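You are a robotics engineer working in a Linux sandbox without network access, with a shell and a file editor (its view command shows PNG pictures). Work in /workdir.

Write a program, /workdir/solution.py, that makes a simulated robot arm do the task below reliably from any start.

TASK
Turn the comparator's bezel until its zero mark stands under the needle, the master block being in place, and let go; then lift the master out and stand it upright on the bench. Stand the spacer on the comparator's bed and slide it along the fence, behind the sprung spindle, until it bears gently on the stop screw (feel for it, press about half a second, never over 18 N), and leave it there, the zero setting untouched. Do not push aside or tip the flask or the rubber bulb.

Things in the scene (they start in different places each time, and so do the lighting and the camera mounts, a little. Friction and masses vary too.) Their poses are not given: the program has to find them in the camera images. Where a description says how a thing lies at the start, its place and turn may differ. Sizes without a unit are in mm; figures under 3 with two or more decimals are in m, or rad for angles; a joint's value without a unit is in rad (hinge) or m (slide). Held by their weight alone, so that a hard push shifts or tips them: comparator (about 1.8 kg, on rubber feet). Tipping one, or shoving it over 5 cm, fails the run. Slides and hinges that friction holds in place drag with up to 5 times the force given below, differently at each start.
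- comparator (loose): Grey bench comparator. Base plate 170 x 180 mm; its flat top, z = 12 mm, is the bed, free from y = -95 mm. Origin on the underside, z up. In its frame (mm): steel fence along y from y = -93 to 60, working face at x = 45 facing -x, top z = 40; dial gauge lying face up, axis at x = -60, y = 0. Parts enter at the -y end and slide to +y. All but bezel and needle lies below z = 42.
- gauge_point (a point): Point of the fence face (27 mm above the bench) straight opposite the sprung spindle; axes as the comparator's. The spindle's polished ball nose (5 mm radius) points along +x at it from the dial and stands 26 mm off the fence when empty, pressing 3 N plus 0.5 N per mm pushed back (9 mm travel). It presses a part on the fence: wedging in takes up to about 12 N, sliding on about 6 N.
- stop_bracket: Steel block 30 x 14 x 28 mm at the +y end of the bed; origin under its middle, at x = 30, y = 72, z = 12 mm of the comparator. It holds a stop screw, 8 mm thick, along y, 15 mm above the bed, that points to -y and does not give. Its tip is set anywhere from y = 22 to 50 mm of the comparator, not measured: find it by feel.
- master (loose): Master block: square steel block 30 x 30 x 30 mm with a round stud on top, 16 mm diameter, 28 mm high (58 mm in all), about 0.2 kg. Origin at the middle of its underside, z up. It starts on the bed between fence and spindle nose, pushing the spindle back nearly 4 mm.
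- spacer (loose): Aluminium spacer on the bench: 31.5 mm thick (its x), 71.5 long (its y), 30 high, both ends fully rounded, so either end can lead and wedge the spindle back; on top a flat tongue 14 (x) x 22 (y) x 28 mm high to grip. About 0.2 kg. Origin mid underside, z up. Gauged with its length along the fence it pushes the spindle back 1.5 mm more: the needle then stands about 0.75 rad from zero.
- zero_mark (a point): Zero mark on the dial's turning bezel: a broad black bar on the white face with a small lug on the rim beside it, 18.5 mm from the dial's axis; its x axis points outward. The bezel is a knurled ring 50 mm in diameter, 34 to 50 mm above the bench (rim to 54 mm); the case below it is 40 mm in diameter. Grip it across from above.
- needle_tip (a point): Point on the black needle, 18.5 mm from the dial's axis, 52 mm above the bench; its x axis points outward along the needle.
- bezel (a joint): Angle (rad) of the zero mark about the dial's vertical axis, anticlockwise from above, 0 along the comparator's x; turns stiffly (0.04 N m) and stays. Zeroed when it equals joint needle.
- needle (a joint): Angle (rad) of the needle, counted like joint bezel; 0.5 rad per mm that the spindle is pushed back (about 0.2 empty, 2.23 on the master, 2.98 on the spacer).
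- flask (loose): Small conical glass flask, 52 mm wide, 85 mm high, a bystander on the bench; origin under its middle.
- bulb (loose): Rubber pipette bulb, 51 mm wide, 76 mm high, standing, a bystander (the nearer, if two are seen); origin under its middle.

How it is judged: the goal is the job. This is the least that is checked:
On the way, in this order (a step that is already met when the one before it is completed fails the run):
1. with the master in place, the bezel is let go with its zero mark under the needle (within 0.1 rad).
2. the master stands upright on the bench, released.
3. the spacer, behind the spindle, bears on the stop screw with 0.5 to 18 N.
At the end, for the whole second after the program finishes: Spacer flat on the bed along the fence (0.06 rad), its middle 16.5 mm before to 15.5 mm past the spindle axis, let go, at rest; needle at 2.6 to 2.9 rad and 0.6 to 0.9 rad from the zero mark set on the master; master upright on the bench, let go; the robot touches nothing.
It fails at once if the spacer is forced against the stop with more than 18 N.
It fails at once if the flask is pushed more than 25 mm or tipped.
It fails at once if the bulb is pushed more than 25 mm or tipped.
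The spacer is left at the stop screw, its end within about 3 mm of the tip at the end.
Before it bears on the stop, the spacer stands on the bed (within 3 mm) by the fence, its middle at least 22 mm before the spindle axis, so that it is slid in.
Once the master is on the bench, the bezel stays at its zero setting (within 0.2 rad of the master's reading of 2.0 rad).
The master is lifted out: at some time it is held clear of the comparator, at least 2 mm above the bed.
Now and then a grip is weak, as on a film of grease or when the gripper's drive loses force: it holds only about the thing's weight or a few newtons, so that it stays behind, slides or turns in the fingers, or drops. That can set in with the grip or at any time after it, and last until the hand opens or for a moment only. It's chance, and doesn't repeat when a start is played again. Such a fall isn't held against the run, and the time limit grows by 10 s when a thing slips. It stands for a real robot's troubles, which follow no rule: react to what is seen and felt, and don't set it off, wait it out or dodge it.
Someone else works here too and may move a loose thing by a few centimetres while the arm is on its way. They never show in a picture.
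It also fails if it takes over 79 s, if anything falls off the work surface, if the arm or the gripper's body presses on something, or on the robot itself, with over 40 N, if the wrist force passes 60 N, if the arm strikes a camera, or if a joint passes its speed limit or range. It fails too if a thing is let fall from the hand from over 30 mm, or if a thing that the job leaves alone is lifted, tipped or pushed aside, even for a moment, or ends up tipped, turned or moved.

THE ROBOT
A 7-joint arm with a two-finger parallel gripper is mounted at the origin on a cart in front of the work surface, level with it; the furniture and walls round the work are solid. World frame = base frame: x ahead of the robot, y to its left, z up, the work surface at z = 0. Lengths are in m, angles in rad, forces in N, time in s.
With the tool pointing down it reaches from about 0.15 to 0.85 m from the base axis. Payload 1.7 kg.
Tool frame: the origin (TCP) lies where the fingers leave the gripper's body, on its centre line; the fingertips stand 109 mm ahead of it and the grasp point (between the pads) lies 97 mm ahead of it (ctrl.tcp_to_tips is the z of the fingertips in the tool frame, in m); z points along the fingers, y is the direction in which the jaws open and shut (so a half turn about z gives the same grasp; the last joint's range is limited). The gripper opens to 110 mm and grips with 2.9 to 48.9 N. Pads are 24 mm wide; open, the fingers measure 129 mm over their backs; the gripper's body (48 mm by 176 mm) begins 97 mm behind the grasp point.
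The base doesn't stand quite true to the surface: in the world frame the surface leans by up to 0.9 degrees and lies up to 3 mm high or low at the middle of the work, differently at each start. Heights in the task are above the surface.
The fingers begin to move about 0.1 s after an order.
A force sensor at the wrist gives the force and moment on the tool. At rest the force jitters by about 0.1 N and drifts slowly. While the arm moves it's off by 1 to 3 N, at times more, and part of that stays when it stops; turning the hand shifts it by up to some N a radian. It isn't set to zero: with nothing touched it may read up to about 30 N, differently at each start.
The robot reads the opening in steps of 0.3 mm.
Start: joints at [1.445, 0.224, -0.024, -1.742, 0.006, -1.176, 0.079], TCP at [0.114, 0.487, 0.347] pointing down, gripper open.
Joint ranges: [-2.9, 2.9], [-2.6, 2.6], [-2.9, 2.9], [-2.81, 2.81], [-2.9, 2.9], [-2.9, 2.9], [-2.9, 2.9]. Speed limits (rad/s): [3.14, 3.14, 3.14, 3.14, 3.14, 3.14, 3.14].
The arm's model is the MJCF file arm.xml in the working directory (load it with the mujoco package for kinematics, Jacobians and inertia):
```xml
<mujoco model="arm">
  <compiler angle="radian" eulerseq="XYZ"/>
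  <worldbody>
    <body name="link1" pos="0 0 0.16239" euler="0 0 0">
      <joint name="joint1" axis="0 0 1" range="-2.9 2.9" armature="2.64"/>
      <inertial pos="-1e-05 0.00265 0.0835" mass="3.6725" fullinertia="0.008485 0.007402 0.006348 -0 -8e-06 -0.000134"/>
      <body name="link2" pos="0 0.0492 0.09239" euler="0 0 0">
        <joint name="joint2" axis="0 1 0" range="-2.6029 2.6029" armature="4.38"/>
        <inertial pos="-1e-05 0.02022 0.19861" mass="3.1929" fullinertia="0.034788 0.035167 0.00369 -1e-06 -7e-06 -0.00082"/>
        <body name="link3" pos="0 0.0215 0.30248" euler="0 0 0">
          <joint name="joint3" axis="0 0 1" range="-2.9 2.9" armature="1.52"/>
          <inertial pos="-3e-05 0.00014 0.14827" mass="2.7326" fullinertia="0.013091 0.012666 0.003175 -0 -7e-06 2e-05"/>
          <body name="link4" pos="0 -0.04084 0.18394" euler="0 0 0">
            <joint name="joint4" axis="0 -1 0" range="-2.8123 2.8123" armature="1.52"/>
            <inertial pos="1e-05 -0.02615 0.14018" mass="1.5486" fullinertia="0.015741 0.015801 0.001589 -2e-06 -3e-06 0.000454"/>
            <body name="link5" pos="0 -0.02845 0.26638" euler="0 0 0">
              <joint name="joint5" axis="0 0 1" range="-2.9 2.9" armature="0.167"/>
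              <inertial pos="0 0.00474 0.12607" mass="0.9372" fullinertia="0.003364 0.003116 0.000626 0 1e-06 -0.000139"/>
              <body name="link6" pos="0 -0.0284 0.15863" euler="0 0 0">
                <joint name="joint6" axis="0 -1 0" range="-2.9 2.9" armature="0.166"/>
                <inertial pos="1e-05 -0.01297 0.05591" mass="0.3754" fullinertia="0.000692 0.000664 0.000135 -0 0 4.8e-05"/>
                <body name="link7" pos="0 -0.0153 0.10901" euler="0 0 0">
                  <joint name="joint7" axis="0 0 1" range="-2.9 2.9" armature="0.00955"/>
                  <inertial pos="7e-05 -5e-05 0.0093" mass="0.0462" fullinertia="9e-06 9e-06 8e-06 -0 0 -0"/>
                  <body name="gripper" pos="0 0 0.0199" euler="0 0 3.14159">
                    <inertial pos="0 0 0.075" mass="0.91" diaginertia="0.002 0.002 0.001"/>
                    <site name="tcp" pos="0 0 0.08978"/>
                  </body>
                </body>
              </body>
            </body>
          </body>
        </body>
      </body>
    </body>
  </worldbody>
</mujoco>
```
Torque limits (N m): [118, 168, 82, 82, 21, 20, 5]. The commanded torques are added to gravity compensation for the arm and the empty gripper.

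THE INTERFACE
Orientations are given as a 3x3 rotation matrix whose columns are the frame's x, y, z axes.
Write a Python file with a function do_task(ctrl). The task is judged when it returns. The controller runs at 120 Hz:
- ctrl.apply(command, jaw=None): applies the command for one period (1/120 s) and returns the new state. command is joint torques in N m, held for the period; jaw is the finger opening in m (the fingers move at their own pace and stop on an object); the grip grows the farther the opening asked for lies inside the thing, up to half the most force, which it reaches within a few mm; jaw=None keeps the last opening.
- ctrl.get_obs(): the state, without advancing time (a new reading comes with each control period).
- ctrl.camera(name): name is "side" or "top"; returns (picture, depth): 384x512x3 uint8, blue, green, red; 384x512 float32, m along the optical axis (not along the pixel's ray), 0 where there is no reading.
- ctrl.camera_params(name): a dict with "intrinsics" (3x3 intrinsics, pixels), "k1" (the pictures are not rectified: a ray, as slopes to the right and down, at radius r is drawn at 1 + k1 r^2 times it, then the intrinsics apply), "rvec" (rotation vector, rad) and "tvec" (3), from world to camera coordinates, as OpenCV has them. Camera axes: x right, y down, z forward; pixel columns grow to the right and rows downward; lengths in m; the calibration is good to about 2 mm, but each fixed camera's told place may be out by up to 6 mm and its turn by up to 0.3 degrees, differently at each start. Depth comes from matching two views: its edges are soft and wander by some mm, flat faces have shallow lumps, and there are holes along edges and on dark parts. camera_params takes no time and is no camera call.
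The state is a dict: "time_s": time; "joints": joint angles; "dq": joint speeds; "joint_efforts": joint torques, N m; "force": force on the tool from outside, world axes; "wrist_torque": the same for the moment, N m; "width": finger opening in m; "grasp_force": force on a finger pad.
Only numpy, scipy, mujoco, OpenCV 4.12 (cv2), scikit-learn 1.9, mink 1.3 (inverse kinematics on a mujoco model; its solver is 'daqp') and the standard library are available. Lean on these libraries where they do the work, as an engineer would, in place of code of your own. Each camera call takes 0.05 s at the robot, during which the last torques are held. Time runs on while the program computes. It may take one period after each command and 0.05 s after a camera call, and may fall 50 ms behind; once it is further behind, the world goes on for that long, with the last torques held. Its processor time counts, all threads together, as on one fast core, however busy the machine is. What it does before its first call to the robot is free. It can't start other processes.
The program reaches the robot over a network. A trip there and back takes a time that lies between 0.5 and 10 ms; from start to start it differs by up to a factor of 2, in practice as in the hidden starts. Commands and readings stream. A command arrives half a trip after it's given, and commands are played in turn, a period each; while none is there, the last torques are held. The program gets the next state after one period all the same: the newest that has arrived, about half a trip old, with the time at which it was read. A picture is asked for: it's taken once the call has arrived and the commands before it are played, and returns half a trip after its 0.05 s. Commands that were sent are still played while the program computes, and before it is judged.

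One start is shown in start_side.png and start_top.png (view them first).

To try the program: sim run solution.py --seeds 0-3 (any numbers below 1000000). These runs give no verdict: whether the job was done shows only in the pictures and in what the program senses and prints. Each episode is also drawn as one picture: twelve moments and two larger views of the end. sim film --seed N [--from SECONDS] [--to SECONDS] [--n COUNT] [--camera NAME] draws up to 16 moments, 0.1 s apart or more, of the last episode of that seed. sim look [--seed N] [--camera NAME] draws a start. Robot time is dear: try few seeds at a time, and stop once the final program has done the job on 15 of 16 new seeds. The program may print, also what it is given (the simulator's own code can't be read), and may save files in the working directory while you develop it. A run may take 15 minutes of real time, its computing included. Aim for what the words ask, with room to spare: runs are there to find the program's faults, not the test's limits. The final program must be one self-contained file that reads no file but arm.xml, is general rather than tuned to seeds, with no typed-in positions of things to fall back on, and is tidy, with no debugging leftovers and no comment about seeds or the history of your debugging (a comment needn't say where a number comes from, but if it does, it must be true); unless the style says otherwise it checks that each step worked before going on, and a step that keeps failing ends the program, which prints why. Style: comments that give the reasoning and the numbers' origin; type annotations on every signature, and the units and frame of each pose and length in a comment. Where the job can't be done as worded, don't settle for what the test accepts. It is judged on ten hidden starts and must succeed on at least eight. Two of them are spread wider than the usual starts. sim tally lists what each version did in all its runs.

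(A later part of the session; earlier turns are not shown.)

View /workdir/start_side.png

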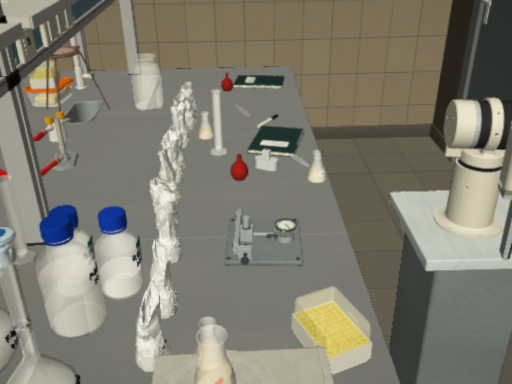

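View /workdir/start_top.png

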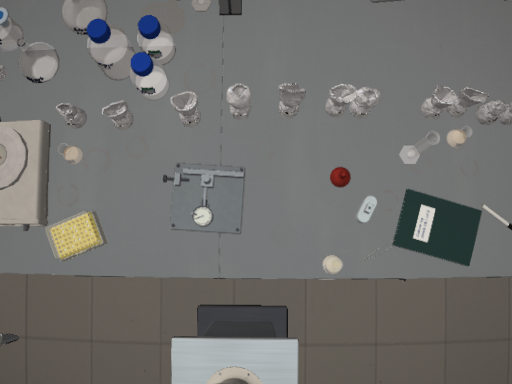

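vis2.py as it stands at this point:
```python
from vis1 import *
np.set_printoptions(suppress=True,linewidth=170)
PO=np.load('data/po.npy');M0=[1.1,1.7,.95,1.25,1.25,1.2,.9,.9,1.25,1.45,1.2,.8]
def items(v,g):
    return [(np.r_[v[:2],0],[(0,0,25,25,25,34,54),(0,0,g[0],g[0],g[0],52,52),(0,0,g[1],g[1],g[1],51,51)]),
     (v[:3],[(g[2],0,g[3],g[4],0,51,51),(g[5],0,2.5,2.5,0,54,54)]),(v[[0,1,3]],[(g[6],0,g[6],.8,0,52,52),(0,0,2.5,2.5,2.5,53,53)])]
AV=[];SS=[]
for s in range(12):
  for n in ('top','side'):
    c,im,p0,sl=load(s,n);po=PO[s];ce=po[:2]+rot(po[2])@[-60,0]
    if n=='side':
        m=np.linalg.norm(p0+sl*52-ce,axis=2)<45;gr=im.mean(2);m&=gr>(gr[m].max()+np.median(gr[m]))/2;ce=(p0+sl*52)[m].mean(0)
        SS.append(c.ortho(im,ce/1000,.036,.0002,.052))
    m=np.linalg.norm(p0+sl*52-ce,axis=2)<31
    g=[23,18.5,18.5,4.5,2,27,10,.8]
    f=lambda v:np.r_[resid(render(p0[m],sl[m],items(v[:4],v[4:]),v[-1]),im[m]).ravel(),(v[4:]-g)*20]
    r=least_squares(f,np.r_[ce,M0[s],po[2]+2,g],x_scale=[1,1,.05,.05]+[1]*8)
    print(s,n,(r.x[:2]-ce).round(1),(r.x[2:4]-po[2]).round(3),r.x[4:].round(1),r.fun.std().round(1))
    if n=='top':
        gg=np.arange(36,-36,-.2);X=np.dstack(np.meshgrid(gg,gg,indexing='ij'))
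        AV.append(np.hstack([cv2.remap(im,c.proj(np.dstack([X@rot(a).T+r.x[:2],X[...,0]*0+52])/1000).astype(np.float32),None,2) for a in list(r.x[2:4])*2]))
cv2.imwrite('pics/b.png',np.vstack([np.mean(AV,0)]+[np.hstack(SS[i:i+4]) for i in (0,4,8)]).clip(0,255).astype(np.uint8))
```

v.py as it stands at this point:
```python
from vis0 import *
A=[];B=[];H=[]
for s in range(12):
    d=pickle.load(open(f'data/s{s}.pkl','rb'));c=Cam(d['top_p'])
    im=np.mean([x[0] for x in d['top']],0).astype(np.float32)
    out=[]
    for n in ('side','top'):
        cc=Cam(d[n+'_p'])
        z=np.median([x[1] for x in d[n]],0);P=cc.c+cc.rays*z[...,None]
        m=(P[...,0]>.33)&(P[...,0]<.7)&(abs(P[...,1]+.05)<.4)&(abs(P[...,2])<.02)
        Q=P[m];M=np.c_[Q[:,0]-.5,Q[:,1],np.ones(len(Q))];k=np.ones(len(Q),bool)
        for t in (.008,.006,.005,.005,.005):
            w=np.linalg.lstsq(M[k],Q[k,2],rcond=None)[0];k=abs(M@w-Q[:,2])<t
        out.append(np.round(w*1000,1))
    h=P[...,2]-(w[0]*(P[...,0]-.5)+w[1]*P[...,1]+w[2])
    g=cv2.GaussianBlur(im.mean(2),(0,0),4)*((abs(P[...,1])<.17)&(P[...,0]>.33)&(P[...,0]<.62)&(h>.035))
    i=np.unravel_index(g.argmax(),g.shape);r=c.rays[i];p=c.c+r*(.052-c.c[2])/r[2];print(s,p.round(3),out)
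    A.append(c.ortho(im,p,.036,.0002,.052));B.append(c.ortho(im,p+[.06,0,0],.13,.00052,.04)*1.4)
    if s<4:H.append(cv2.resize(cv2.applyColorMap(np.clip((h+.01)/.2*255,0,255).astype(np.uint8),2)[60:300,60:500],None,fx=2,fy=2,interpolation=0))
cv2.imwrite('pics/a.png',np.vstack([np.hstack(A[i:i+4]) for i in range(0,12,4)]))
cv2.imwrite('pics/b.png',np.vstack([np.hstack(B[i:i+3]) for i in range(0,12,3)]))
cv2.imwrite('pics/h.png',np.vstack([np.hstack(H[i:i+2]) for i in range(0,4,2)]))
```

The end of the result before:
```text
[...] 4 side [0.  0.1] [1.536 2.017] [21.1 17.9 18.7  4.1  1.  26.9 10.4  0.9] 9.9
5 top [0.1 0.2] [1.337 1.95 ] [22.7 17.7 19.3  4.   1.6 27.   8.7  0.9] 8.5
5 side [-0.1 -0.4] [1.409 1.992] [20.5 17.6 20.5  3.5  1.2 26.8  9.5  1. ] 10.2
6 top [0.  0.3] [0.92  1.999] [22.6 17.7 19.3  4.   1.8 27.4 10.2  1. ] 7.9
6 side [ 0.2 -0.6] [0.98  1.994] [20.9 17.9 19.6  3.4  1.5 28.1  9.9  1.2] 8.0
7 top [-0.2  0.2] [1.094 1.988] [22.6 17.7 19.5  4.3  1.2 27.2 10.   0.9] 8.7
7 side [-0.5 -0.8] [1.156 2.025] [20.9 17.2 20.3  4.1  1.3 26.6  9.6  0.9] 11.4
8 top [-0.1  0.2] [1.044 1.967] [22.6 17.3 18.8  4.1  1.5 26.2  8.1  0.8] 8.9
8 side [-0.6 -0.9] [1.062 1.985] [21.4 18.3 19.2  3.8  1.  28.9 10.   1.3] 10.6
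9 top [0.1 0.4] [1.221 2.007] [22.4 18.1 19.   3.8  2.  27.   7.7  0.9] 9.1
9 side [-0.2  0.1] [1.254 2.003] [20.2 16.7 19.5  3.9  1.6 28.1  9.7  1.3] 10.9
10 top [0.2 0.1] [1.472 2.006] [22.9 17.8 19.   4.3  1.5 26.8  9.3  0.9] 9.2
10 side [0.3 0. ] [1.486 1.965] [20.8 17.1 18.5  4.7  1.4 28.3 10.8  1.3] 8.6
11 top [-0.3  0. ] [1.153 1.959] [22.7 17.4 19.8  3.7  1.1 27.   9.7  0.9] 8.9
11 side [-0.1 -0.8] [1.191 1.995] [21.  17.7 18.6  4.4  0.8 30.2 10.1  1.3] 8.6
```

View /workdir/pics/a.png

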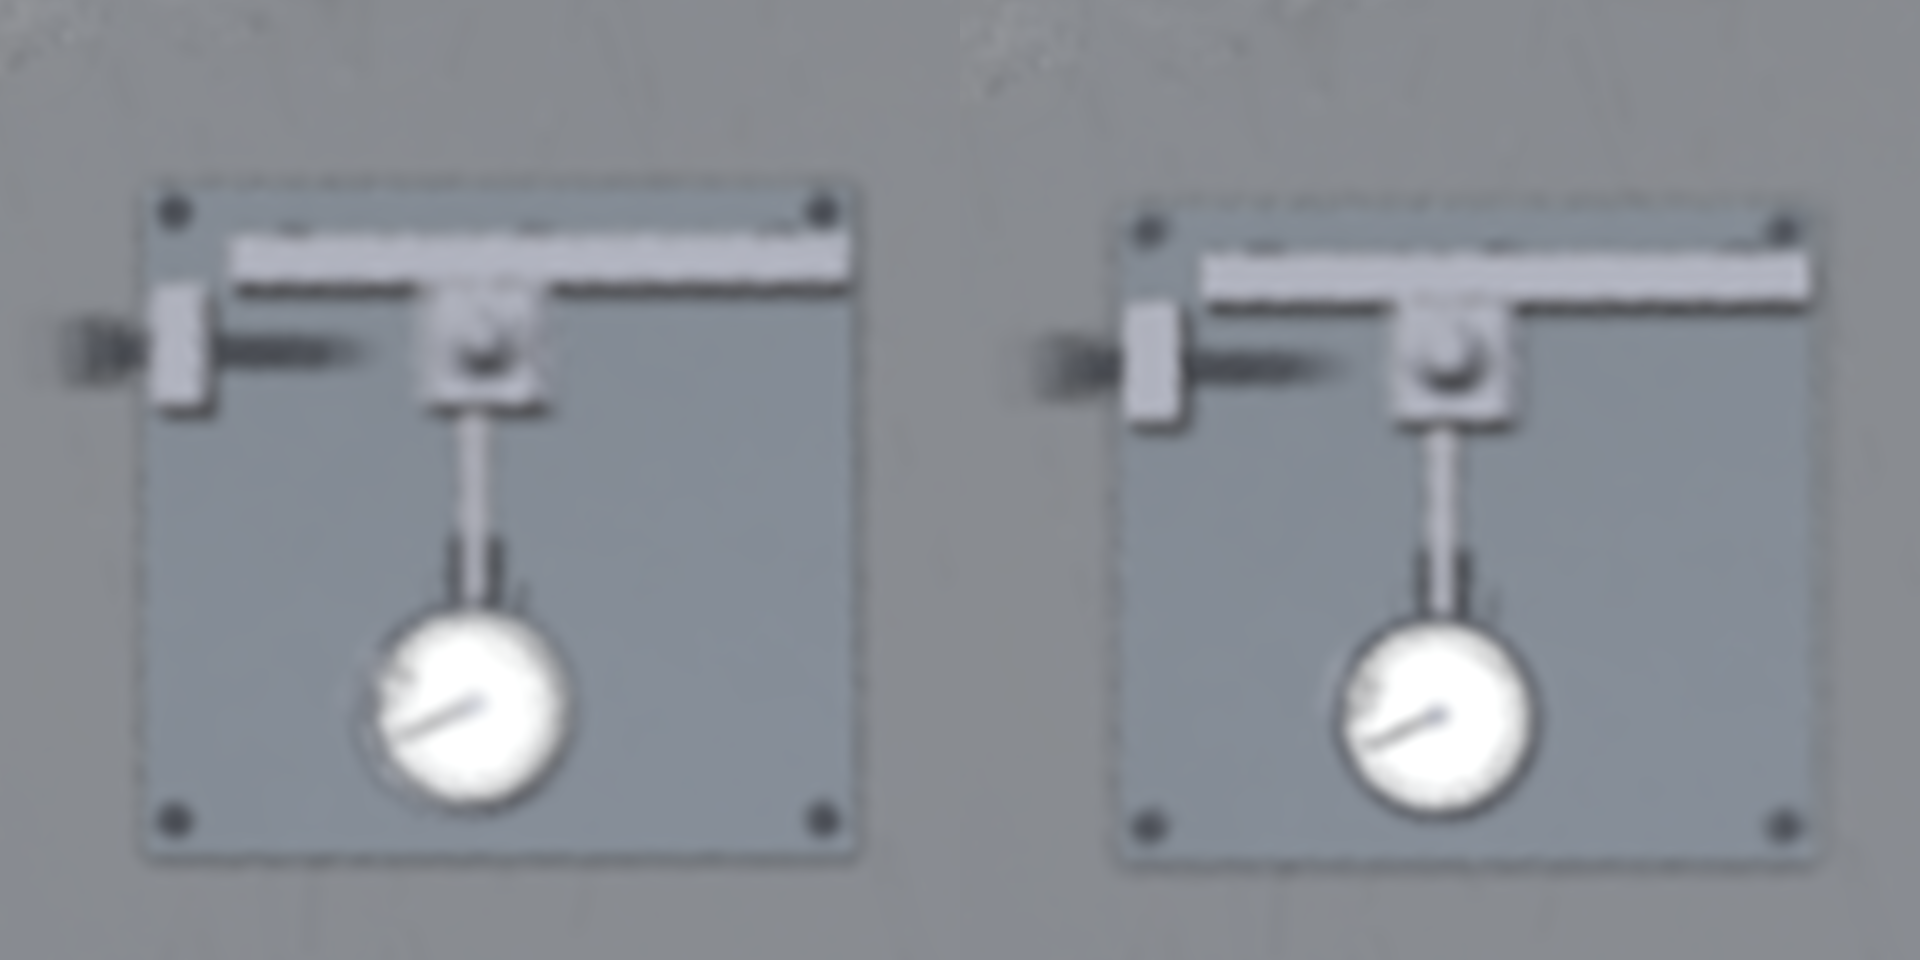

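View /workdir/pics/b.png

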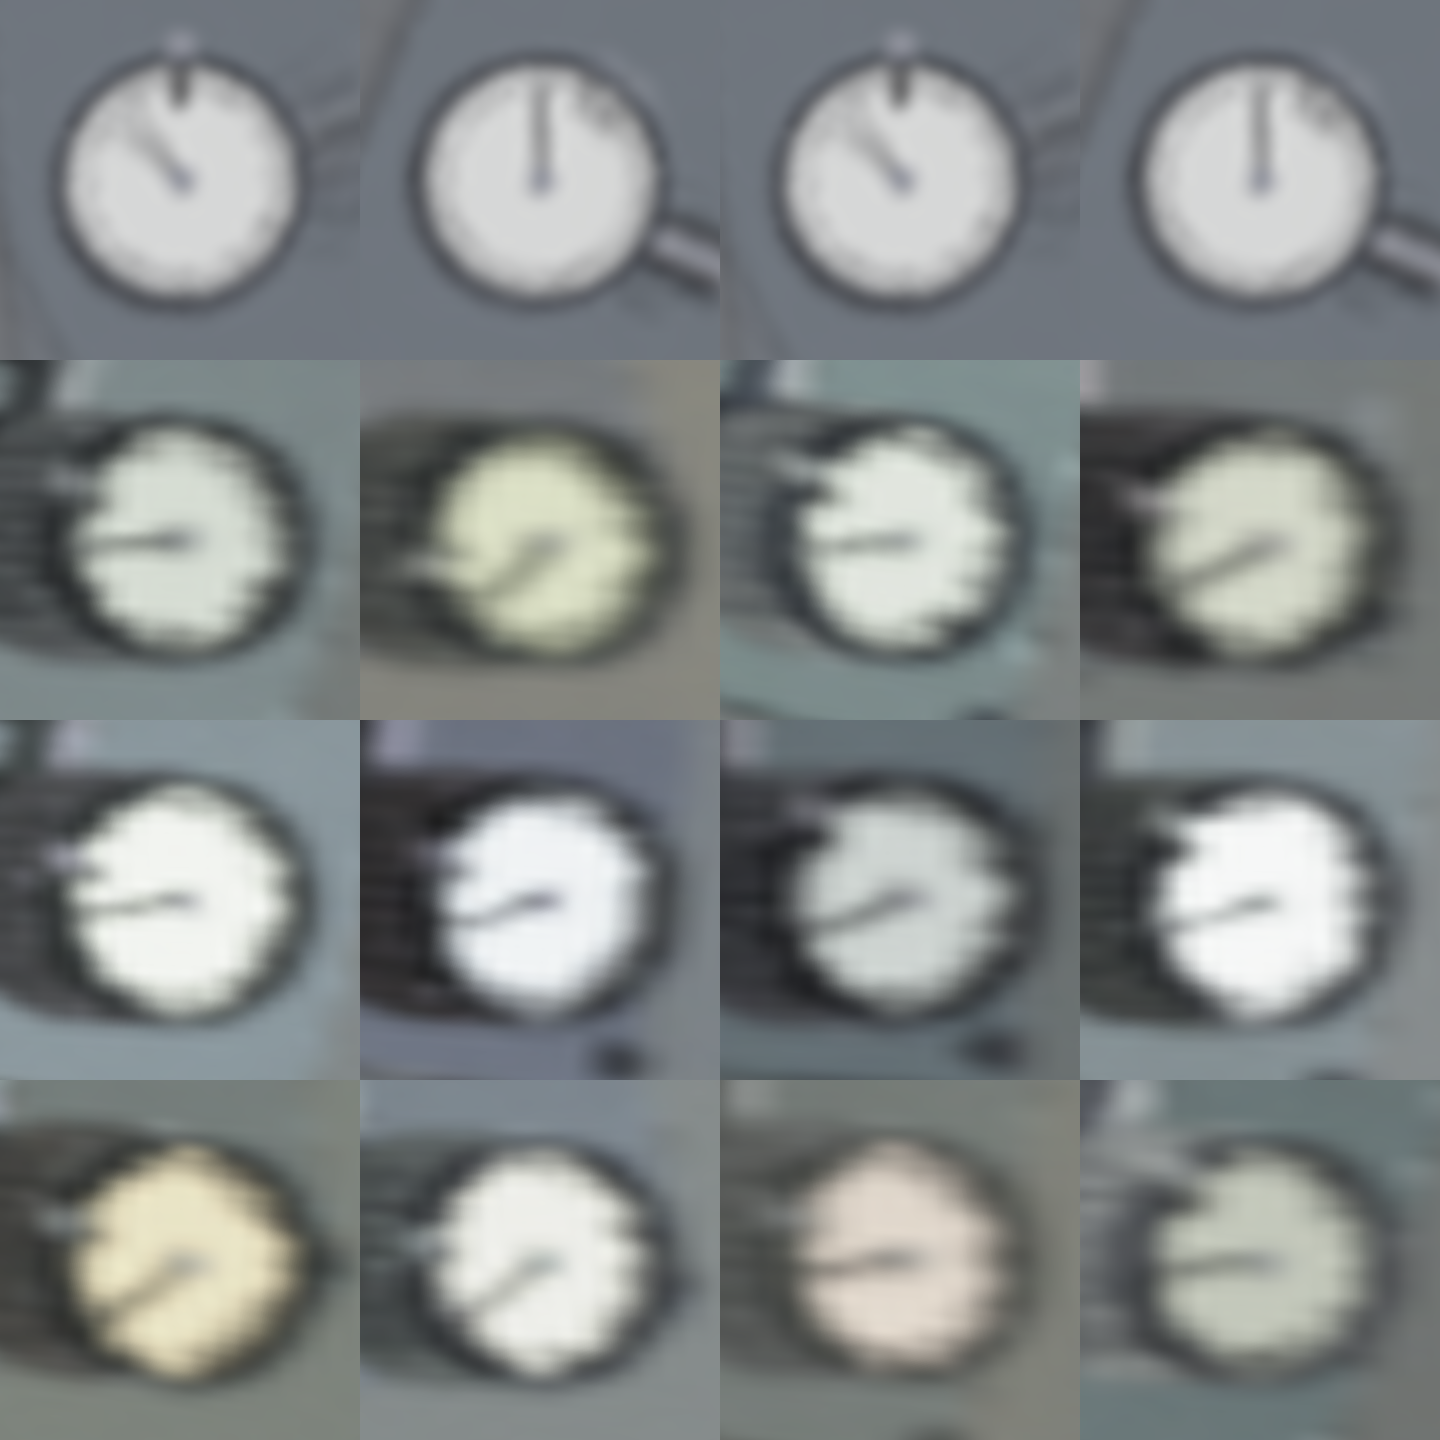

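```bash
cd /workdir; mkdir -p src; cat > src/a_head.py <<'E'
"""Zero a bench comparator on its master block, then gauge a spacer against the stop screw.

The top camera finds the things: depth roughly, then a shape model fitted to the colour
picture finely. Its told pose may put them 10 mm off, so the arm feels the bed and the
bezel once and shifts its own frame to agree with the camera's. All contacts are made by
feel. After every step the arm withdraws and looks, and what it sees decides the next step.

Frames and units (angles in rad, forces in N, times in s throughout):
  world       the robot's base frame, m. Used only to talk to the robot and the cameras.
  bench       mm; z = 0 on the leaning work surface, x and y nearly those of the world.
  comparator  mm; as in the task. The master's and the spacer's own frames likewise.
  pose        (x, y, yaw) of a thing, bench frame.
  hand pose   (x, y, z, yaw), bench frame: the point midway between the fingertips, and
              the direction in which the jaws open. The fingers always point down.
"""
from __future__ import annotations

from dataclasses import dataclass
from typing import Any, Callable, NamedTuple, Sequence

import cv2
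import mink
import mujoco
import numpy as np
from scipy import ndimage
from scipy.optimize import least_squares
from scipy.spatial import KDTree
from scipy.spatial.transform import Rotation
from scipy.special import expit

Array = np.ndarray


class StepFailed(Exception):
    """A step did not go as it should; it may be tried again after a fresh look."""


class JobFailed(Exception):
    """The job cannot go on."""


# ------------------------------------------------------------------------------ geometry

def turn(angle: float) -> Array:
    """Plane rotation matrix."""
    return np.array([[np.cos(angle), -np.sin(angle)], [np.sin(angle), np.cos(angle)]])


def wrap(angle: float, period: float = 2 * np.pi) -> float:
    """The angle nearest to zero that differs from this one by whole periods."""
    return (angle + period / 2) % period - period / 2


def to_bench(pose: Array, xy: Array | Sequence[float]) -> Array:
    """Points (mm) of a thing's own frame, in the bench frame."""
    return np.asarray(xy) @ turn(pose[2]).T + pose[:2]


def to_local(pose: Array, xy: Array) -> Array:
    """Points (mm) of the bench frame, in a thing's own frame."""
    return (xy - pose[:2]) @ turn(pose[2])


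def heading(yaw: float) -> Array:
    """Level unit vector (x, y, z), bench frame."""
    return np.array([np.cos(yaw), np.sin(yaw), 0.0])


class Prism(NamedTuple):
    """Upright prism on a rounded rectangle; mm, in the frame of the thing it belongs to."""
    x: float
    y: float
    half_x: float
    half_y: float
    corner: float
    bottom: float
    top: float

    def distance(self, xy: Array) -> Array:
        """Signed distance (mm, negative inside) from the outline to points of that frame."""
        a = np.abs(xy[..., 0] - self.x) - self.half_x + self.corner
        b = np.abs(xy[..., 1] - self.y) - self.half_y + self.corner
        outside = np.sqrt(np.maximum(a, 0) ** 2 + np.maximum(b, 0) ** 2)
        return outside + np.minimum(np.maximum(a, b), 0) - self.corner


def cylinder(x: float, y: float, radius: float, bottom: float, top: float) -> Prism:
    """Round prism; mm, in the frame of the thing it belongs to."""
    return Prism(x, y, radius, radius, radius, bottom, top)


# Comparator frame, mm. From the task, except for these, measured in top-camera pictures:
# the plate's place in x, its corner screws, the fence's thickness, the spindle's shank and
# the dial's markings. Shapes are listed so that a later one may hide an earlier one.
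BED_Z = 12.0
FENCE_X = 45.0
DIAL_XY = (-60.0, 0.0)
DIAL_Z = 52.0
BEZEL_WIDTH = 50.0
STOP_TIP_Y = (22.0, 50.0)
PLATE = Prism(-10, -5, 85, 90, 0, 0, BED_Z)
COMPARATOR = (
    PLATE,
    *(cylinder(x, y, 4, 13, 13) for x in (-85, 67) for y in (-86, 76)),  # corner screws
    Prism(FENCE_X + 6, -16.5, 6, 76.5, 0, BED_Z, 40),                    # fence
    Prism(30, 58, 4, 8, 0, 27, 27),                                      # root of the stop screw
    Prism(30, 72, 15, 7, 0, BED_Z, 40),                                  # stop bracket
    Prism(-12, 0, 24, 3.5, 0, 23, 30),                                   # spindle
    cylinder(*DIAL_XY, BEZEL_WIDTH / 2, 34, 53),                         # bezel
    cylinder(*DIAL_XY, 22.5, DIAL_Z, DIAL_Z),                            # white face
)
# About the dial's axis, x outward, z above the bench, mm.
DIAL_FACE = (cylinder(0, 0, 25, 34, 54), cylinder(0, 0, 22.6, 52, 52),   # rim, ring of ticks,
             cylinder(0, 0, 17.6, 51, 51))                               # plain middle
ZERO_MARK = (Prism(19.3, 0, 4, 1.5, 0, 51, 51), Prism(27, 0, 2.5, 2.5, 0, 54, 54))  # bar, lug
NEEDLE = (Prism(9.7, 0, 9.7, 0.8, 0, 52, 52), cylinder(0, 0, 2.5, 53, 53))          # blade, hub
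# Needle angles from the task's checks. Its description gives 2.23 and 2.98 instead, but the
# pictures show 1.99 on the master.
MASTER_READING = 2.0
SPACER_READING = 2.75


class Part(NamedTuple):
    """A loose part with a handle on top; mm, own frame, from the task."""
    name: str
    shape: tuple[Prism, Prism]  # body, handle
    period: float               # turn after which it looks the same
    radius: float               # of the circle round its footprint


MASTER = Part("master", (Prism(0, 0, 15, 15, 0, 0, 30), cylinder(0, 0, 8, 30, 58)),
              np.pi / 2, 21.2)
SPACER = Part("spacer", (Prism(0, 0, 15.75, 35.75, 15.75, 0, 30), Prism(0, 0, 7, 11, 0, 30, 58)),
              np.pi, 35.75)

E
cat > src/b_vision.py <<'E'

# -------------------------------------------------------------------------------- vision

# Blur of an edge in the top picture (mm on the bench, logistic scale), fitted on the dial.
EDGE_BLUR = 0.9
# Where things are looked for: ahead of the cart and within the arm's reach (mm, bench frame).
NEAR_X = 270.0
REACH = 850.0


def within_reach(xy: Array) -> Array:
    """Which points (mm, bench frame) lie where the work can be."""
    return (xy[..., 0] > NEAR_X) & (np.linalg.norm(xy, axis=-1) < REACH)


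class Camera:
    """A fixed camera. It speaks of the bench frame once `level` has been called."""

    def __init__(self, params: dict[str, Any]) -> None:
        self.intrinsics = np.asarray(params["intrinsics"], float)
        self.distortion = np.array([params["k1"], 0.0, 0.0, 0.0])
        self.rotation = cv2.Rodrigues(np.asarray(params["rvec"], float))[0]
        self.centre = -1000 * self.rotation.T @ np.ravel(params["tvec"])  # mm
        pixels = np.dstack(np.meshgrid(np.arange(512.0), np.arange(384.0)))
        slopes = cv2.undistortPoints(pixels.reshape(-1, 1, 2), self.intrinsics, self.distortion)
        self.rays = np.dstack([slopes.reshape(pixels.shape), np.ones((384, 512))]) @ self.rotation

    def level(self, tilt: Array, origin: Array) -> None:
        """Change to the bench frame, given by its axes and its origin (mm) in the world."""
        self.centre = (self.centre - origin) @ tilt
        self.rotation = self.rotation @ tilt
        self.rays = self.rays @ tilt

    def project(self, points: Array) -> Array:
        """Pixels (column, row) of points (mm, bench frame)."""
        seen = (points - self.centre) @ self.rotation.T
        slopes = seen[..., :2] / seen[..., 2:]
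        slopes = slopes * (1 + self.distortion[0] * (slopes ** 2).sum(-1, keepdims=True))
        return slopes * np.diag(self.intrinsics)[:2] + self.intrinsics[:2, 2]

    def at_height(self, z: float | Array, pixels: Any = ...) -> Array:
        """Where the pixels' rays pass the height z: (x, y), mm, bench frame."""
        rays = self.rays[pixels]
        return self.centre[:2] + rays[..., :2] * ((z - self.centre[2]) / rays[..., 2])[..., None]

    def surface(self, depth: Array) -> tuple[Array, Array]:
        """The bench's slopes (dz/dx, dz/dy) and each pixel's height above the bench (mm).

        Measuring from the plane seen in the same picture cancels the depth's bias. Pixels
        without a reading get no height (NaN).
        """
        depth = cv2.medianBlur(depth, 3)
        points = self.centre + self.rays * (1000 * depth[..., None])
        sample = points[::3, ::3]
        sample = sample[within_reach(sample[..., :2]) & (np.abs(sample[..., 2]) < 40)]
        terms = np.c_[sample[:, :2], np.ones(len(sample))]
        plane = np.array([0.0, 0.0, np.median(sample[:, 2])])
        for band in (12, 8, 6, 5, 5):  # mm; narrows until the 12 mm plate is left out
            flat = np.abs(terms @ plane - sample[:, 2]) < band
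            plane = np.linalg.lstsq(terms[flat], sample[flat, 2], rcond=None)[0]
        height = points[..., 2] - points[..., :2] @ plane[:2] - plane[2]
        return plane[:2], np.where(depth > 0, height, np.nan)

    def covered_by(self, balls: Array) -> Array:
        """Mask of the pixels that balls (x, y, z, radius; mm, bench frame) cover."""
        mask = np.zeros(self.rays.shape[:2], np.uint8)
        ranges = (balls[:, :3] - self.centre) @ self.rotation[2]
        radii = balls[:, 3] * self.intrinsics[0, 0] / ranges
        for (column, row), radius in zip(self.project(balls[:, :3]), radii):
            cv2.circle(mask, (round(column), round(row)), round(abs(radius)), 1, -1)
        return mask > 0


# Shapes placed in the scene: pose, height of their origin (mm, bench frame), prisms.
Placed = tuple[Array, float, Sequence[Prism]]


class Patch:
    """Some pixels of a colour picture, to be explained by flat-coloured prisms.

    Lighting and paint vary, so the faces' colours are solved for (a linear problem) at
    each trial pose, and only the outlines count. This is good to a fraction of a pixel.
    """

    def __init__(self, camera: Camera, picture: Array, mask: Array,
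                 backdrop: Sequence[Placed] = ()) -> None:
        self.colours = picture[mask].astype(float)
        self.foot = camera.at_height(0.0, mask)               # mm, bench frame
        self.lean = camera.at_height(1.0, mask) - self.foot   # mm sideways per mm of height
        self.backdrop = [np.ones(len(self.foot))]
        self.backdrop += [face for face in self.faces(backdrop, EDGE_BLUR) if face.max() > 0.05]

    def faces(self, scene: Sequence[Placed], blur: float) -> list[Array]:
        """How much of each pixel is covered by each prism's flank, then by its top."""
        faces = []
        for pose, base, prisms in scene:
            foot, lean = to_local(pose, self.foot), self.lean @ turn(pose[2])
            for prism in prisms:
                slices = 3 if prism.top > prism.bottom else 1
                levels = base + np.linspace(prism.top, prism.bottom, slices)
                distance = prism.distance(foot + lean * levels[:, None, None])
                if slices > 1:
                    faces.append(expit(-distance.min(0) / blur))
                faces.append(expit(-distance[0] / blur))
        return faces

    def misfit(self, scene: Sequence[Placed], blur: float = EDGE_BLUR) -> Array:
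        """What is left of the pixels' colours once the scene, best coloured, is taken off."""
        faces = np.array(self.backdrop + self.faces(scene, blur))[::-1]
        faces[1:] *= np.cumprod(1 - faces[:-1], axis=0)
        # The small ridge keeps the colour of a hidden face defined.
        paint = np.linalg.solve(faces @ faces.T + 1e-3 * np.eye(len(faces)), faces @ self.colours)
        return (self.colours - faces.T @ paint).ravel()

    def fit(self, build: Callable[[Array], Sequence[Placed]], guesses: Sequence[Array],
            blurs: Sequence[float] = (2.5, EDGE_BLUR)) -> tuple[Array, float]:
        """Refine the best guess (x, y in mm, bench frame, then angles) of `build`'s values.

        A first pass with blurred outlines draws in a guess that is some mm off. Also
        returns the share of the patch's variance that the scene explains.
        """
        values = min(guesses, key=lambda v: np.sum(self.misfit(build(v), blurs[0]) ** 2))
        for blur in blurs:
            values = least_squares(lambda v: self.misfit(build(v), blur), values,
                                   x_scale="jac", ftol=1e-3, max_nfev=12).x
        left = np.sum(self.misfit(build(values)) ** 2) / np.sum(self.misfit(()) ** 2)
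        return values, 1 - left


def comparator_relief(xy: Array, grow: float = 0.0) -> Array:
    """Height (mm) of the comparator, grown sideways by some mm, at points of its frame."""
    return np.max([prism.top * (prism.distance(xy) < grow) for prism in COMPARATOR], axis=0)


def support_height(comparator: Array, xy: Array) -> float:
    """Height (mm) of what a thing with its middle at xy (mm, bench frame) stands on."""
    return BED_Z if PLATE.distance(to_local(comparator, xy)) < 0 else 0.0


class TopView:
    """One picture of the top camera, and what can be found in it."""

    def __init__(self, camera: Camera, picture: Array, depth: Array, arm: Array) -> None:
        """`arm`: balls (x, y, z, radius; mm, bench frame) round the robot, which is ignored."""
        self.camera, self.picture = camera, picture
        height = camera.surface(depth)[1]
        height[camera.covered_by(arm) & (height > 100)] = np.nan
        self.unseen = np.isnan(height)
        self.height = np.nan_to_num(height)                       # mm above the bench
        self.xy = camera.at_height(np.maximum(self.height, 0))    # mm, bench frame
        self.comparator = self.find_comparator()                  # pose

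    def around(self, xy: Array, z: float, radius: float) -> Array:
        """Mask of the pixels that show a level disc (mm, bench frame)."""
        offset = self.camera.at_height(z) - xy
        return offset[..., 0] ** 2 + offset[..., 1] ** 2 < radius ** 2

    def find_comparator(self) -> Array:
        """Its pose: match its relief to a height map at every turn, then fit the picture."""
        cell = 6.0  # mm
        grid = np.dstack(np.meshgrid(np.arange(NEAR_X - 60, REACH, cell),
                                     np.arange(-500, 500, cell), indexing="ij"))
        # Sampled halfway up the comparator, which leaves little parallax.
        pixels = self.camera.project(np.dstack([grid, np.full(grid.shape[:2], 30.0)]))
        relief = cv2.remap(np.clip(self.height, 0, 80).astype(np.float32),
                           pixels.astype(np.float32), None, cv2.INTER_LINEAR)
        half = 21  # cells
        offsets = cell * (np.indices((2 * half + 1,) * 2).transpose(1, 2, 0) - half)
        upright = cv2.blur(comparator_relief(offsets).astype(np.float32), (3, 3))
        matches = []
        for degrees in range(-180, 180, 4):
            spin = cv2.getRotationMatrix2D((half, half), degrees, 1.0)
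            template = cv2.warpAffine(upright, spin, upright.shape)
            _, score, _, (column, row) = cv2.minMaxLoc(
                cv2.matchTemplate(relief, template, cv2.TM_CCOEFF_NORMED))
            matches.append((score, *grid[row + half, column + half], np.radians(degrees)))
        guesses = [np.array(match[1:]) for match in sorted(matches)[-3:]]
        mask = PLATE.distance(to_local(guesses[-1], self.camera.at_height(BED_Z))) < 10
        pose, explained = Patch(self.camera, self.picture, mask).fit(
            lambda v: [(v, 0.0, COMPARATOR)], guesses)
        if explained < 0.5:
            raise StepFailed("the comparator is not in sight")
        return pose

    def read_dial(self) -> tuple[float, float]:
        """Angles of the zero mark and of the needle, counted from the comparator's x."""
        axis = to_bench(self.comparator, DIAL_XY)
        angles = np.arange(0, 2 * np.pi, 0.1)
        # Only the needle crosses the plain middle of the face, so it is found there first.
        middle = Patch(self.camera, self.picture, self.around(axis, DIAL_Z, 14))
        needle = min(angles, key=lambda a: np.sum(middle.misfit([(np.r_[axis, a], 0, NEEDLE)])**2))
        whole = Patch(self.camera, self.picture, self.around(axis, DIAL_Z, 31),
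                      [(self.comparator, 0.0, COMPARATOR[:-2])])
        values, _ = whole.fit(
            lambda v: [(v[:3], 0.0, DIAL_FACE + ZERO_MARK), (v[[0, 1, 3]], 0.0, NEEDLE)],
            [np.r_[axis, mark, needle] for mark in angles], (EDGE_BLUR,))
        mark, needle = (values[2:] - self.comparator[2]) % (2 * np.pi)
        return mark, needle

    def lumps(self) -> list[Array]:
        """Middles (mm, bench frame) of what stands up about as high and wide as a part."""
        height = ndimage.gaussian_filter(np.maximum(self.height, 0), 1.0)
        raised = (height > 20) & within_reach(self.xy)
        own = comparator_relief(to_local(self.comparator, self.xy[raised]), grow=4.0)
        raised[raised] = height[raised] > own + 18
        labels, _ = ndimage.label(raised)
        middles = []
        for pixels in ndimage.value_indices(labels, ignore_value=0).values():
            # A pixel covers about 6 mm2: the master fills 150 of them, the spacer 340.
            if 25 < len(pixels[0]) < 700 and height[pixels].max() < 85:
                middles.append(self.xy[pixels].mean(0))
        return middles

    def fit_part(self, part: Part, xy: Array) -> tuple[Array, float]:
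        """Best pose of a standing part near xy (mm, bench frame), and how well it fits."""
        base = support_height(self.comparator, xy)
        patch = Patch(self.camera, self.picture, self.around(xy, base + 30, part.radius + 12),
                      [(self.comparator, 0.0, COMPARATOR)])
        shifts = ((0, 0), (4, 0), (-4, 0), (0, 4), (0, -4))  # mm; depth edges wander
        guesses = [np.r_[xy + shift, yaw] for shift in shifts
                   for yaw in self.comparator[2] + np.arange(0, part.period, np.pi / 8)]
        return patch.fit(lambda v: [(v, base, part.shape)], guesses, (1.5, EDGE_BLUR))
E
cat > t_vis.py <<'E'
import pickle,time,sys
exec(open('src/a_head.py').read()+open('src/b_vision.py').read())
np.set_printoptions(suppress=True,linewidth=170,precision=3);cv2.setNumThreads(1)
PO=np.load('data/po.npy')
for s in range(12):
    d=pickle.load(open(f'data/s{s}.pkl','rb'));c=Camera(d['top_p']);t=time.process_time()
    v=TopView(c,*d['top'][0],np.array([[0,0,0,1.]]));t1=time.process_time();r=v.read_dial();t2=time.process_time()
    print(s,v.comparator-PO[s],np.array(r),round(t1-t,2),round(t2-t1,2))
    for l in v.lumps():
        t=time.process_time();a=v.fit_part(SPACER,l);b=v.fit_part(MASTER,l)
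        print('    ',l.round(),a[0]-np.r_[l,0],round(a[1],2),'|',to_local(v.comparator,b[0][:2]).round(1),round(wrap(b[0][2]-v.comparator[2],np.pi/2),2),round(b[1],2),'h',v.height[v.around(l,45,10)].mean().round(),round(time.process_time()-t,2))
E
OMP_NUM_THREADS=1 OPENBLAS_NUM_THREADS=1 python t_vis.py
```

```text
0 [0.053 0.259 0.002] [1.463 1.944] 0.14 0.05
     [618. 435.] [  1.767 -12.922   0.544] 0.7 | [-65.5 317. ] 0.25 0.83 h 46.0 0.06
     [602.  95.] [-3.939  4.902  1.1  ] 0.22 | [30.1 -0.9] -0.01 0.73 h 51.0 0.06
     [ 552. -287.] [-2.296  0.108  1.63 ] 0.96 | [ 102.4 -381.5] 0.43 0.22 h 35.0 0.04
     [ 485. -366.] [ 0.061 -3.973  2.026] 0.54 | [  72.8 -478.3] 0.02 0.44 h 56.0 0.04
     [ 446. -199.] [-1.213  0.142 -0.342] 0.63 | [ -22.  -334.3] -0.01 0.76 h 44.0 0.05
1 [-0.095  0.309  0.003] [1.417 2.011] 0.13 0.05
     [ 613. -307.] [-1.804  2.284  2.252] 0.67 | [ -52.9 -314.1] -0.4 0.82 h 51.0 0.05
     [610. 437.] [  0.644 -16.177   3.25 ] 0.68 | [171.6 386.2] -0.48 0.83 h 52.0 0.07
     [594.  15.] [10.177  0.526  1.899] 0.3 | [30.2 -4.3] -0.01 0.83 h 56.0 0.06
     [ 517. -323.] [-0.638  0.58   2.67 ] 0.95 | [-146.5 -297.3] 0.74 0.21 h 43.0 0.04
     [ 412. -196.] [-3.814  0.129  1.502] 0.51 | [-209.3 -148. ] 0.78 0.43 h 60.0 0.04
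2 [0.149 0.332 0.003] [1.292 1.993] 0.12 0.04
     [624. 432.] [-8.096 -7.144  1.419] 0.66 | [ 44.2 344.1] 0.19 0.8 h 55.0 0.05
     [ 564. -317.] [1.225 2.822 0.503] 0.68 | [ 199.2 -386.6] 0.78 0.76 h 47.0 0.04
     [509.  99.] [ 2.812  4.218 -0.295] 0.17 | [30.1 -2.6] -0.02 0.71 h 56.0 0.06
     [ 441. -343.] [4.01  0.721 1.479] 0.93 | [  85.  -445.6] 0.29 0.21 h 45.0 0.05
     [ 440. -234.] [-1.214 -3.045  1.684] 0.5 | [  50.9 -344.9] -0.06 0.39 h 59.0 0.05
3 [0.103 0.149 0.002] [1.151 1.96 ] 0.13 0.05
     [614. 427.] [ 1.568 -1.09   2.762] 0.52 | [127.5 414.2] -0.17 0.83 h 51.0 0.05
     [ 587. -292.] [-2.262  2.767  1.587] 0.67 | [  60.7 -292.7] -0.33 0.83 h 47.0 0.05
     [539.  -8.] [0.196 7.709 0.191] 0.26 | [30.  -4.5] 0.0 0.79 h 47.0 0.06
     [ 475. -334.] [ 0.378 -3.616  2.026] 0.54 | [ -51.4 -331.4] -0.39 0.46 h 61.0 0.04
     [ 404. -201.] [-0.321 -1.429 -0.103] 0.94 | [-117.6 -190. ] -0.1 0.24 h 42.0 0.05
4 [0.019 0.095 0.001] [1.522 1.981] 0.14 0.05
     [ 608. -222.] [-1.574  0.064  1.08 ] 0.65 | [ 178.3 -334. ] 0.45 0.79 h 48.0 0.07
     [610. 430.] [-2.531 -6.839  1.441] 0.66 | [-10.4 287.6] 0.19 0.83 h 55.0 0.06
     [561. 131.] [ 0.328 -4.226 -0.299] 0.17 | [30.  -4.9] -0.0 0.81 h 56.0 0.06
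     [ 503. -202.] [-0.125 -3.949  2.445] 0.52 | [  70.9 -348.4] 0.04 0.43 h 58.0 0.04
     [ 403. -225.] [ 4.966 -1.456  2.373] 0.93 | [ -18.3 -402.6] -0.45 0.22 h 43.0 0.05
5 [0.087 0.392 0.004] [1.332 1.93 ] 0.13 0.05
     [ 641. -309.] [7.289 1.204 2.303] 0.95 | [ 121.9 -299.5] -0.64 0.34 h 44.0 0.05
     [618. 428.] [1.231 3.091 2.668] 0.6 | [-21.  420.4] -0.01 0.83 h 42.0 0.05
     [598.  -5.] [6.194 0.227 1.472] 0.36 | [30.1 -5. ] -0.01 0.82 h 50.0 0.06
     [ 458. -348.] [ 1.316 -4.41   1.773] 0.53 | [ -53.6 -369. ] -0.03 0.49 h 51.0 0.05
     [ 418. -166.] [0.013 0.009 2.605] 0.63 | [-124.4 -193.2] -0.0 0.84 h 48.0 0.04
6 [0.029 0.386 0.004] [0.916 1.985] 0.15 0.05
     [ 645. -322.] [-2.943  3.478  2.717] 0.66 | [  78.7 -292.9] -0.4 0.79 h 51.0 0.06
     [609. 420.] [ 2.032 -1.715  0.53 ] 0.68 | [-13.9 446.8] 0.01 0.85 h 59.0 0.06
     [617. -22.] [ 1.227 -3.214 -0.092] 0.3 | [30.1 -3.1] -0.02 0.82 h 59.0 0.05
     [ 534. -212.] [-0.147 -0.523  0.643] 0.95 | [ -40.7 -190.8] 0.73 0.3 h 42.0 0.05
     [ 474. -367.] [-0.168 -4.278  1.89 ] 0.53 | [ -85.3 -356.5] -0.39 0.45 h 58.0 0.04
7 [0.082 0.171 0.001] [1.095 1.985] 0.13 0.04
     [612. 424.] [-1.698 -2.986  0.6  ] 0.66 | [-35.6 399.8] 0.07 0.83 h 58.0 0.05
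     [ 594. -337.] [ 4.049 -0.05   2.175] 0.54 | [  92.7 -351.6] 0.03 0.47 h 55.0 0.04
     [599.  13.] [-6.376 -8.038  2.565] 0.22 | [30.2 -1. ] 0.0 0.76 h 47.0 0.06
     [ 479. -314.] [2.195 0.101 2.56 ] 0.68 | [ -25.2 -354.5] -0.43 0.81 h 57.0 0.06
     [ 457. -133.] [-4.782 -1.373  1.117] 0.95 | [ -77.9 -183.6] -0.3 0.33 h 44.0 0.05
8 [-0.005  0.155  0.001] [1.043 1.975] 0.12 0.05
     [ 624. -290.] [ 3.459 -1.03   2.546] 0.54 | [  48.  -394.1] -0.34 0.47 h 57.0 0.05
     [613. 420.] [-2.101 -4.824  0.546] 0.67 | [178.9 307.7] -0.33 0.84 h 49.0 0.05
     [527.  83.] [ 2.522 -1.66   0.165] 0.26 | [30.3 -4.9] 0.01 0.85 h 54.0 0.06
     [ 462. -177.] [ 0.886 -2.05   1.533] 0.96 | [ -92.5 -248.4] -0.25 0.23 h 45.0 0.06
     [ 459. -355.] [-4.308  1.795  0.557] 0.67 | [-129.7 -421. ] 0.4 0.8 h 47.0 0.05
9 [0.033 0.159 0.002] [1.219 2.028] 0.15 0.05
     [623. 428.] [-4.749 -7.592  1.271] 0.64 | [126.2 365.7] -0.29 0.84 h 51.0 0.06
     [592.  57.] [ 2.855 -7.683  0.185] 0.23 | [30.  -0.7] -0.01 0.68 h 47.0 0.07
     [ 570. -277.] [ 2.452 -4.101  1.945] 0.52 | [ -51.9 -315.9] -0.33 0.47 h 58.0 0.05
     [ 465. -238.] [0.626 0.881 1.347] 0.66 | [-148.4 -256.9] -0.68 0.84 h 49.0 0.04
     [ 376. -236.] [-0.648 -0.354  1.256] 0.92 | [-233.5 -239.9] -0.51 0.25 h 44.0 0.04
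10 [-0.029  0.073  0.001] [1.47  2.003] 0.13 0.04
     [ 615. -320.] [-2.695 -2.104  1.405] 0.96 | [ 156.8 -237.7] 0.03 0.22 h 45.0 0.04
     [616. 433.] [-0.434 -4.871 -0.345] 0.6 | [-20.4 489.4] 0.09 0.85 h 54.0 0.04
     [543. -65.] [-1.585 -5.42  -0.259] 0.31 | [30.  -6.8] -0.02 0.83 h 47.0 0.05
     [ 466. -316.] [ 4.024 -0.112  2.105] 0.54 | [  18.6 -267.6] -0.04 0.47 h 63.0 0.04
     [ 449. -228.] [-0.758 -5.565  1.67 ] 0.69 | [ -18.3 -191.6] 0.47 0.82 h 51.0 0.05
11 [0.155 0.058 0.001] [1.154 1.96 ] 0.09 0.04
     [ 643. -292.] [-4.272  6.979 -0.179] 0.69 | [ 198.2 -223.4] 0.43 0.74 h 44.0 0.05
     [604. 426.] [ -1.863 -10.375   0.482] 0.64 | [-62.  437.8] 0.18 0.77 h 58.0 0.05
     [550. -24.] [ 1.65  -0.045 -0.301] 0.36 | [30.  -0.6] -0.0 0.86 h 50.0 0.04
     [ 470. -254.] [-2.026 -8.049  2.043] 0.53 | [  29.2 -249. ] -0.03 0.46 h 59.0 0.05
     [ 381. -236.] [ 0.097 -0.345  0.185] 0.93 | [ -65.5 -252. ] 0.51 0.31 h 43.0 0.04
```

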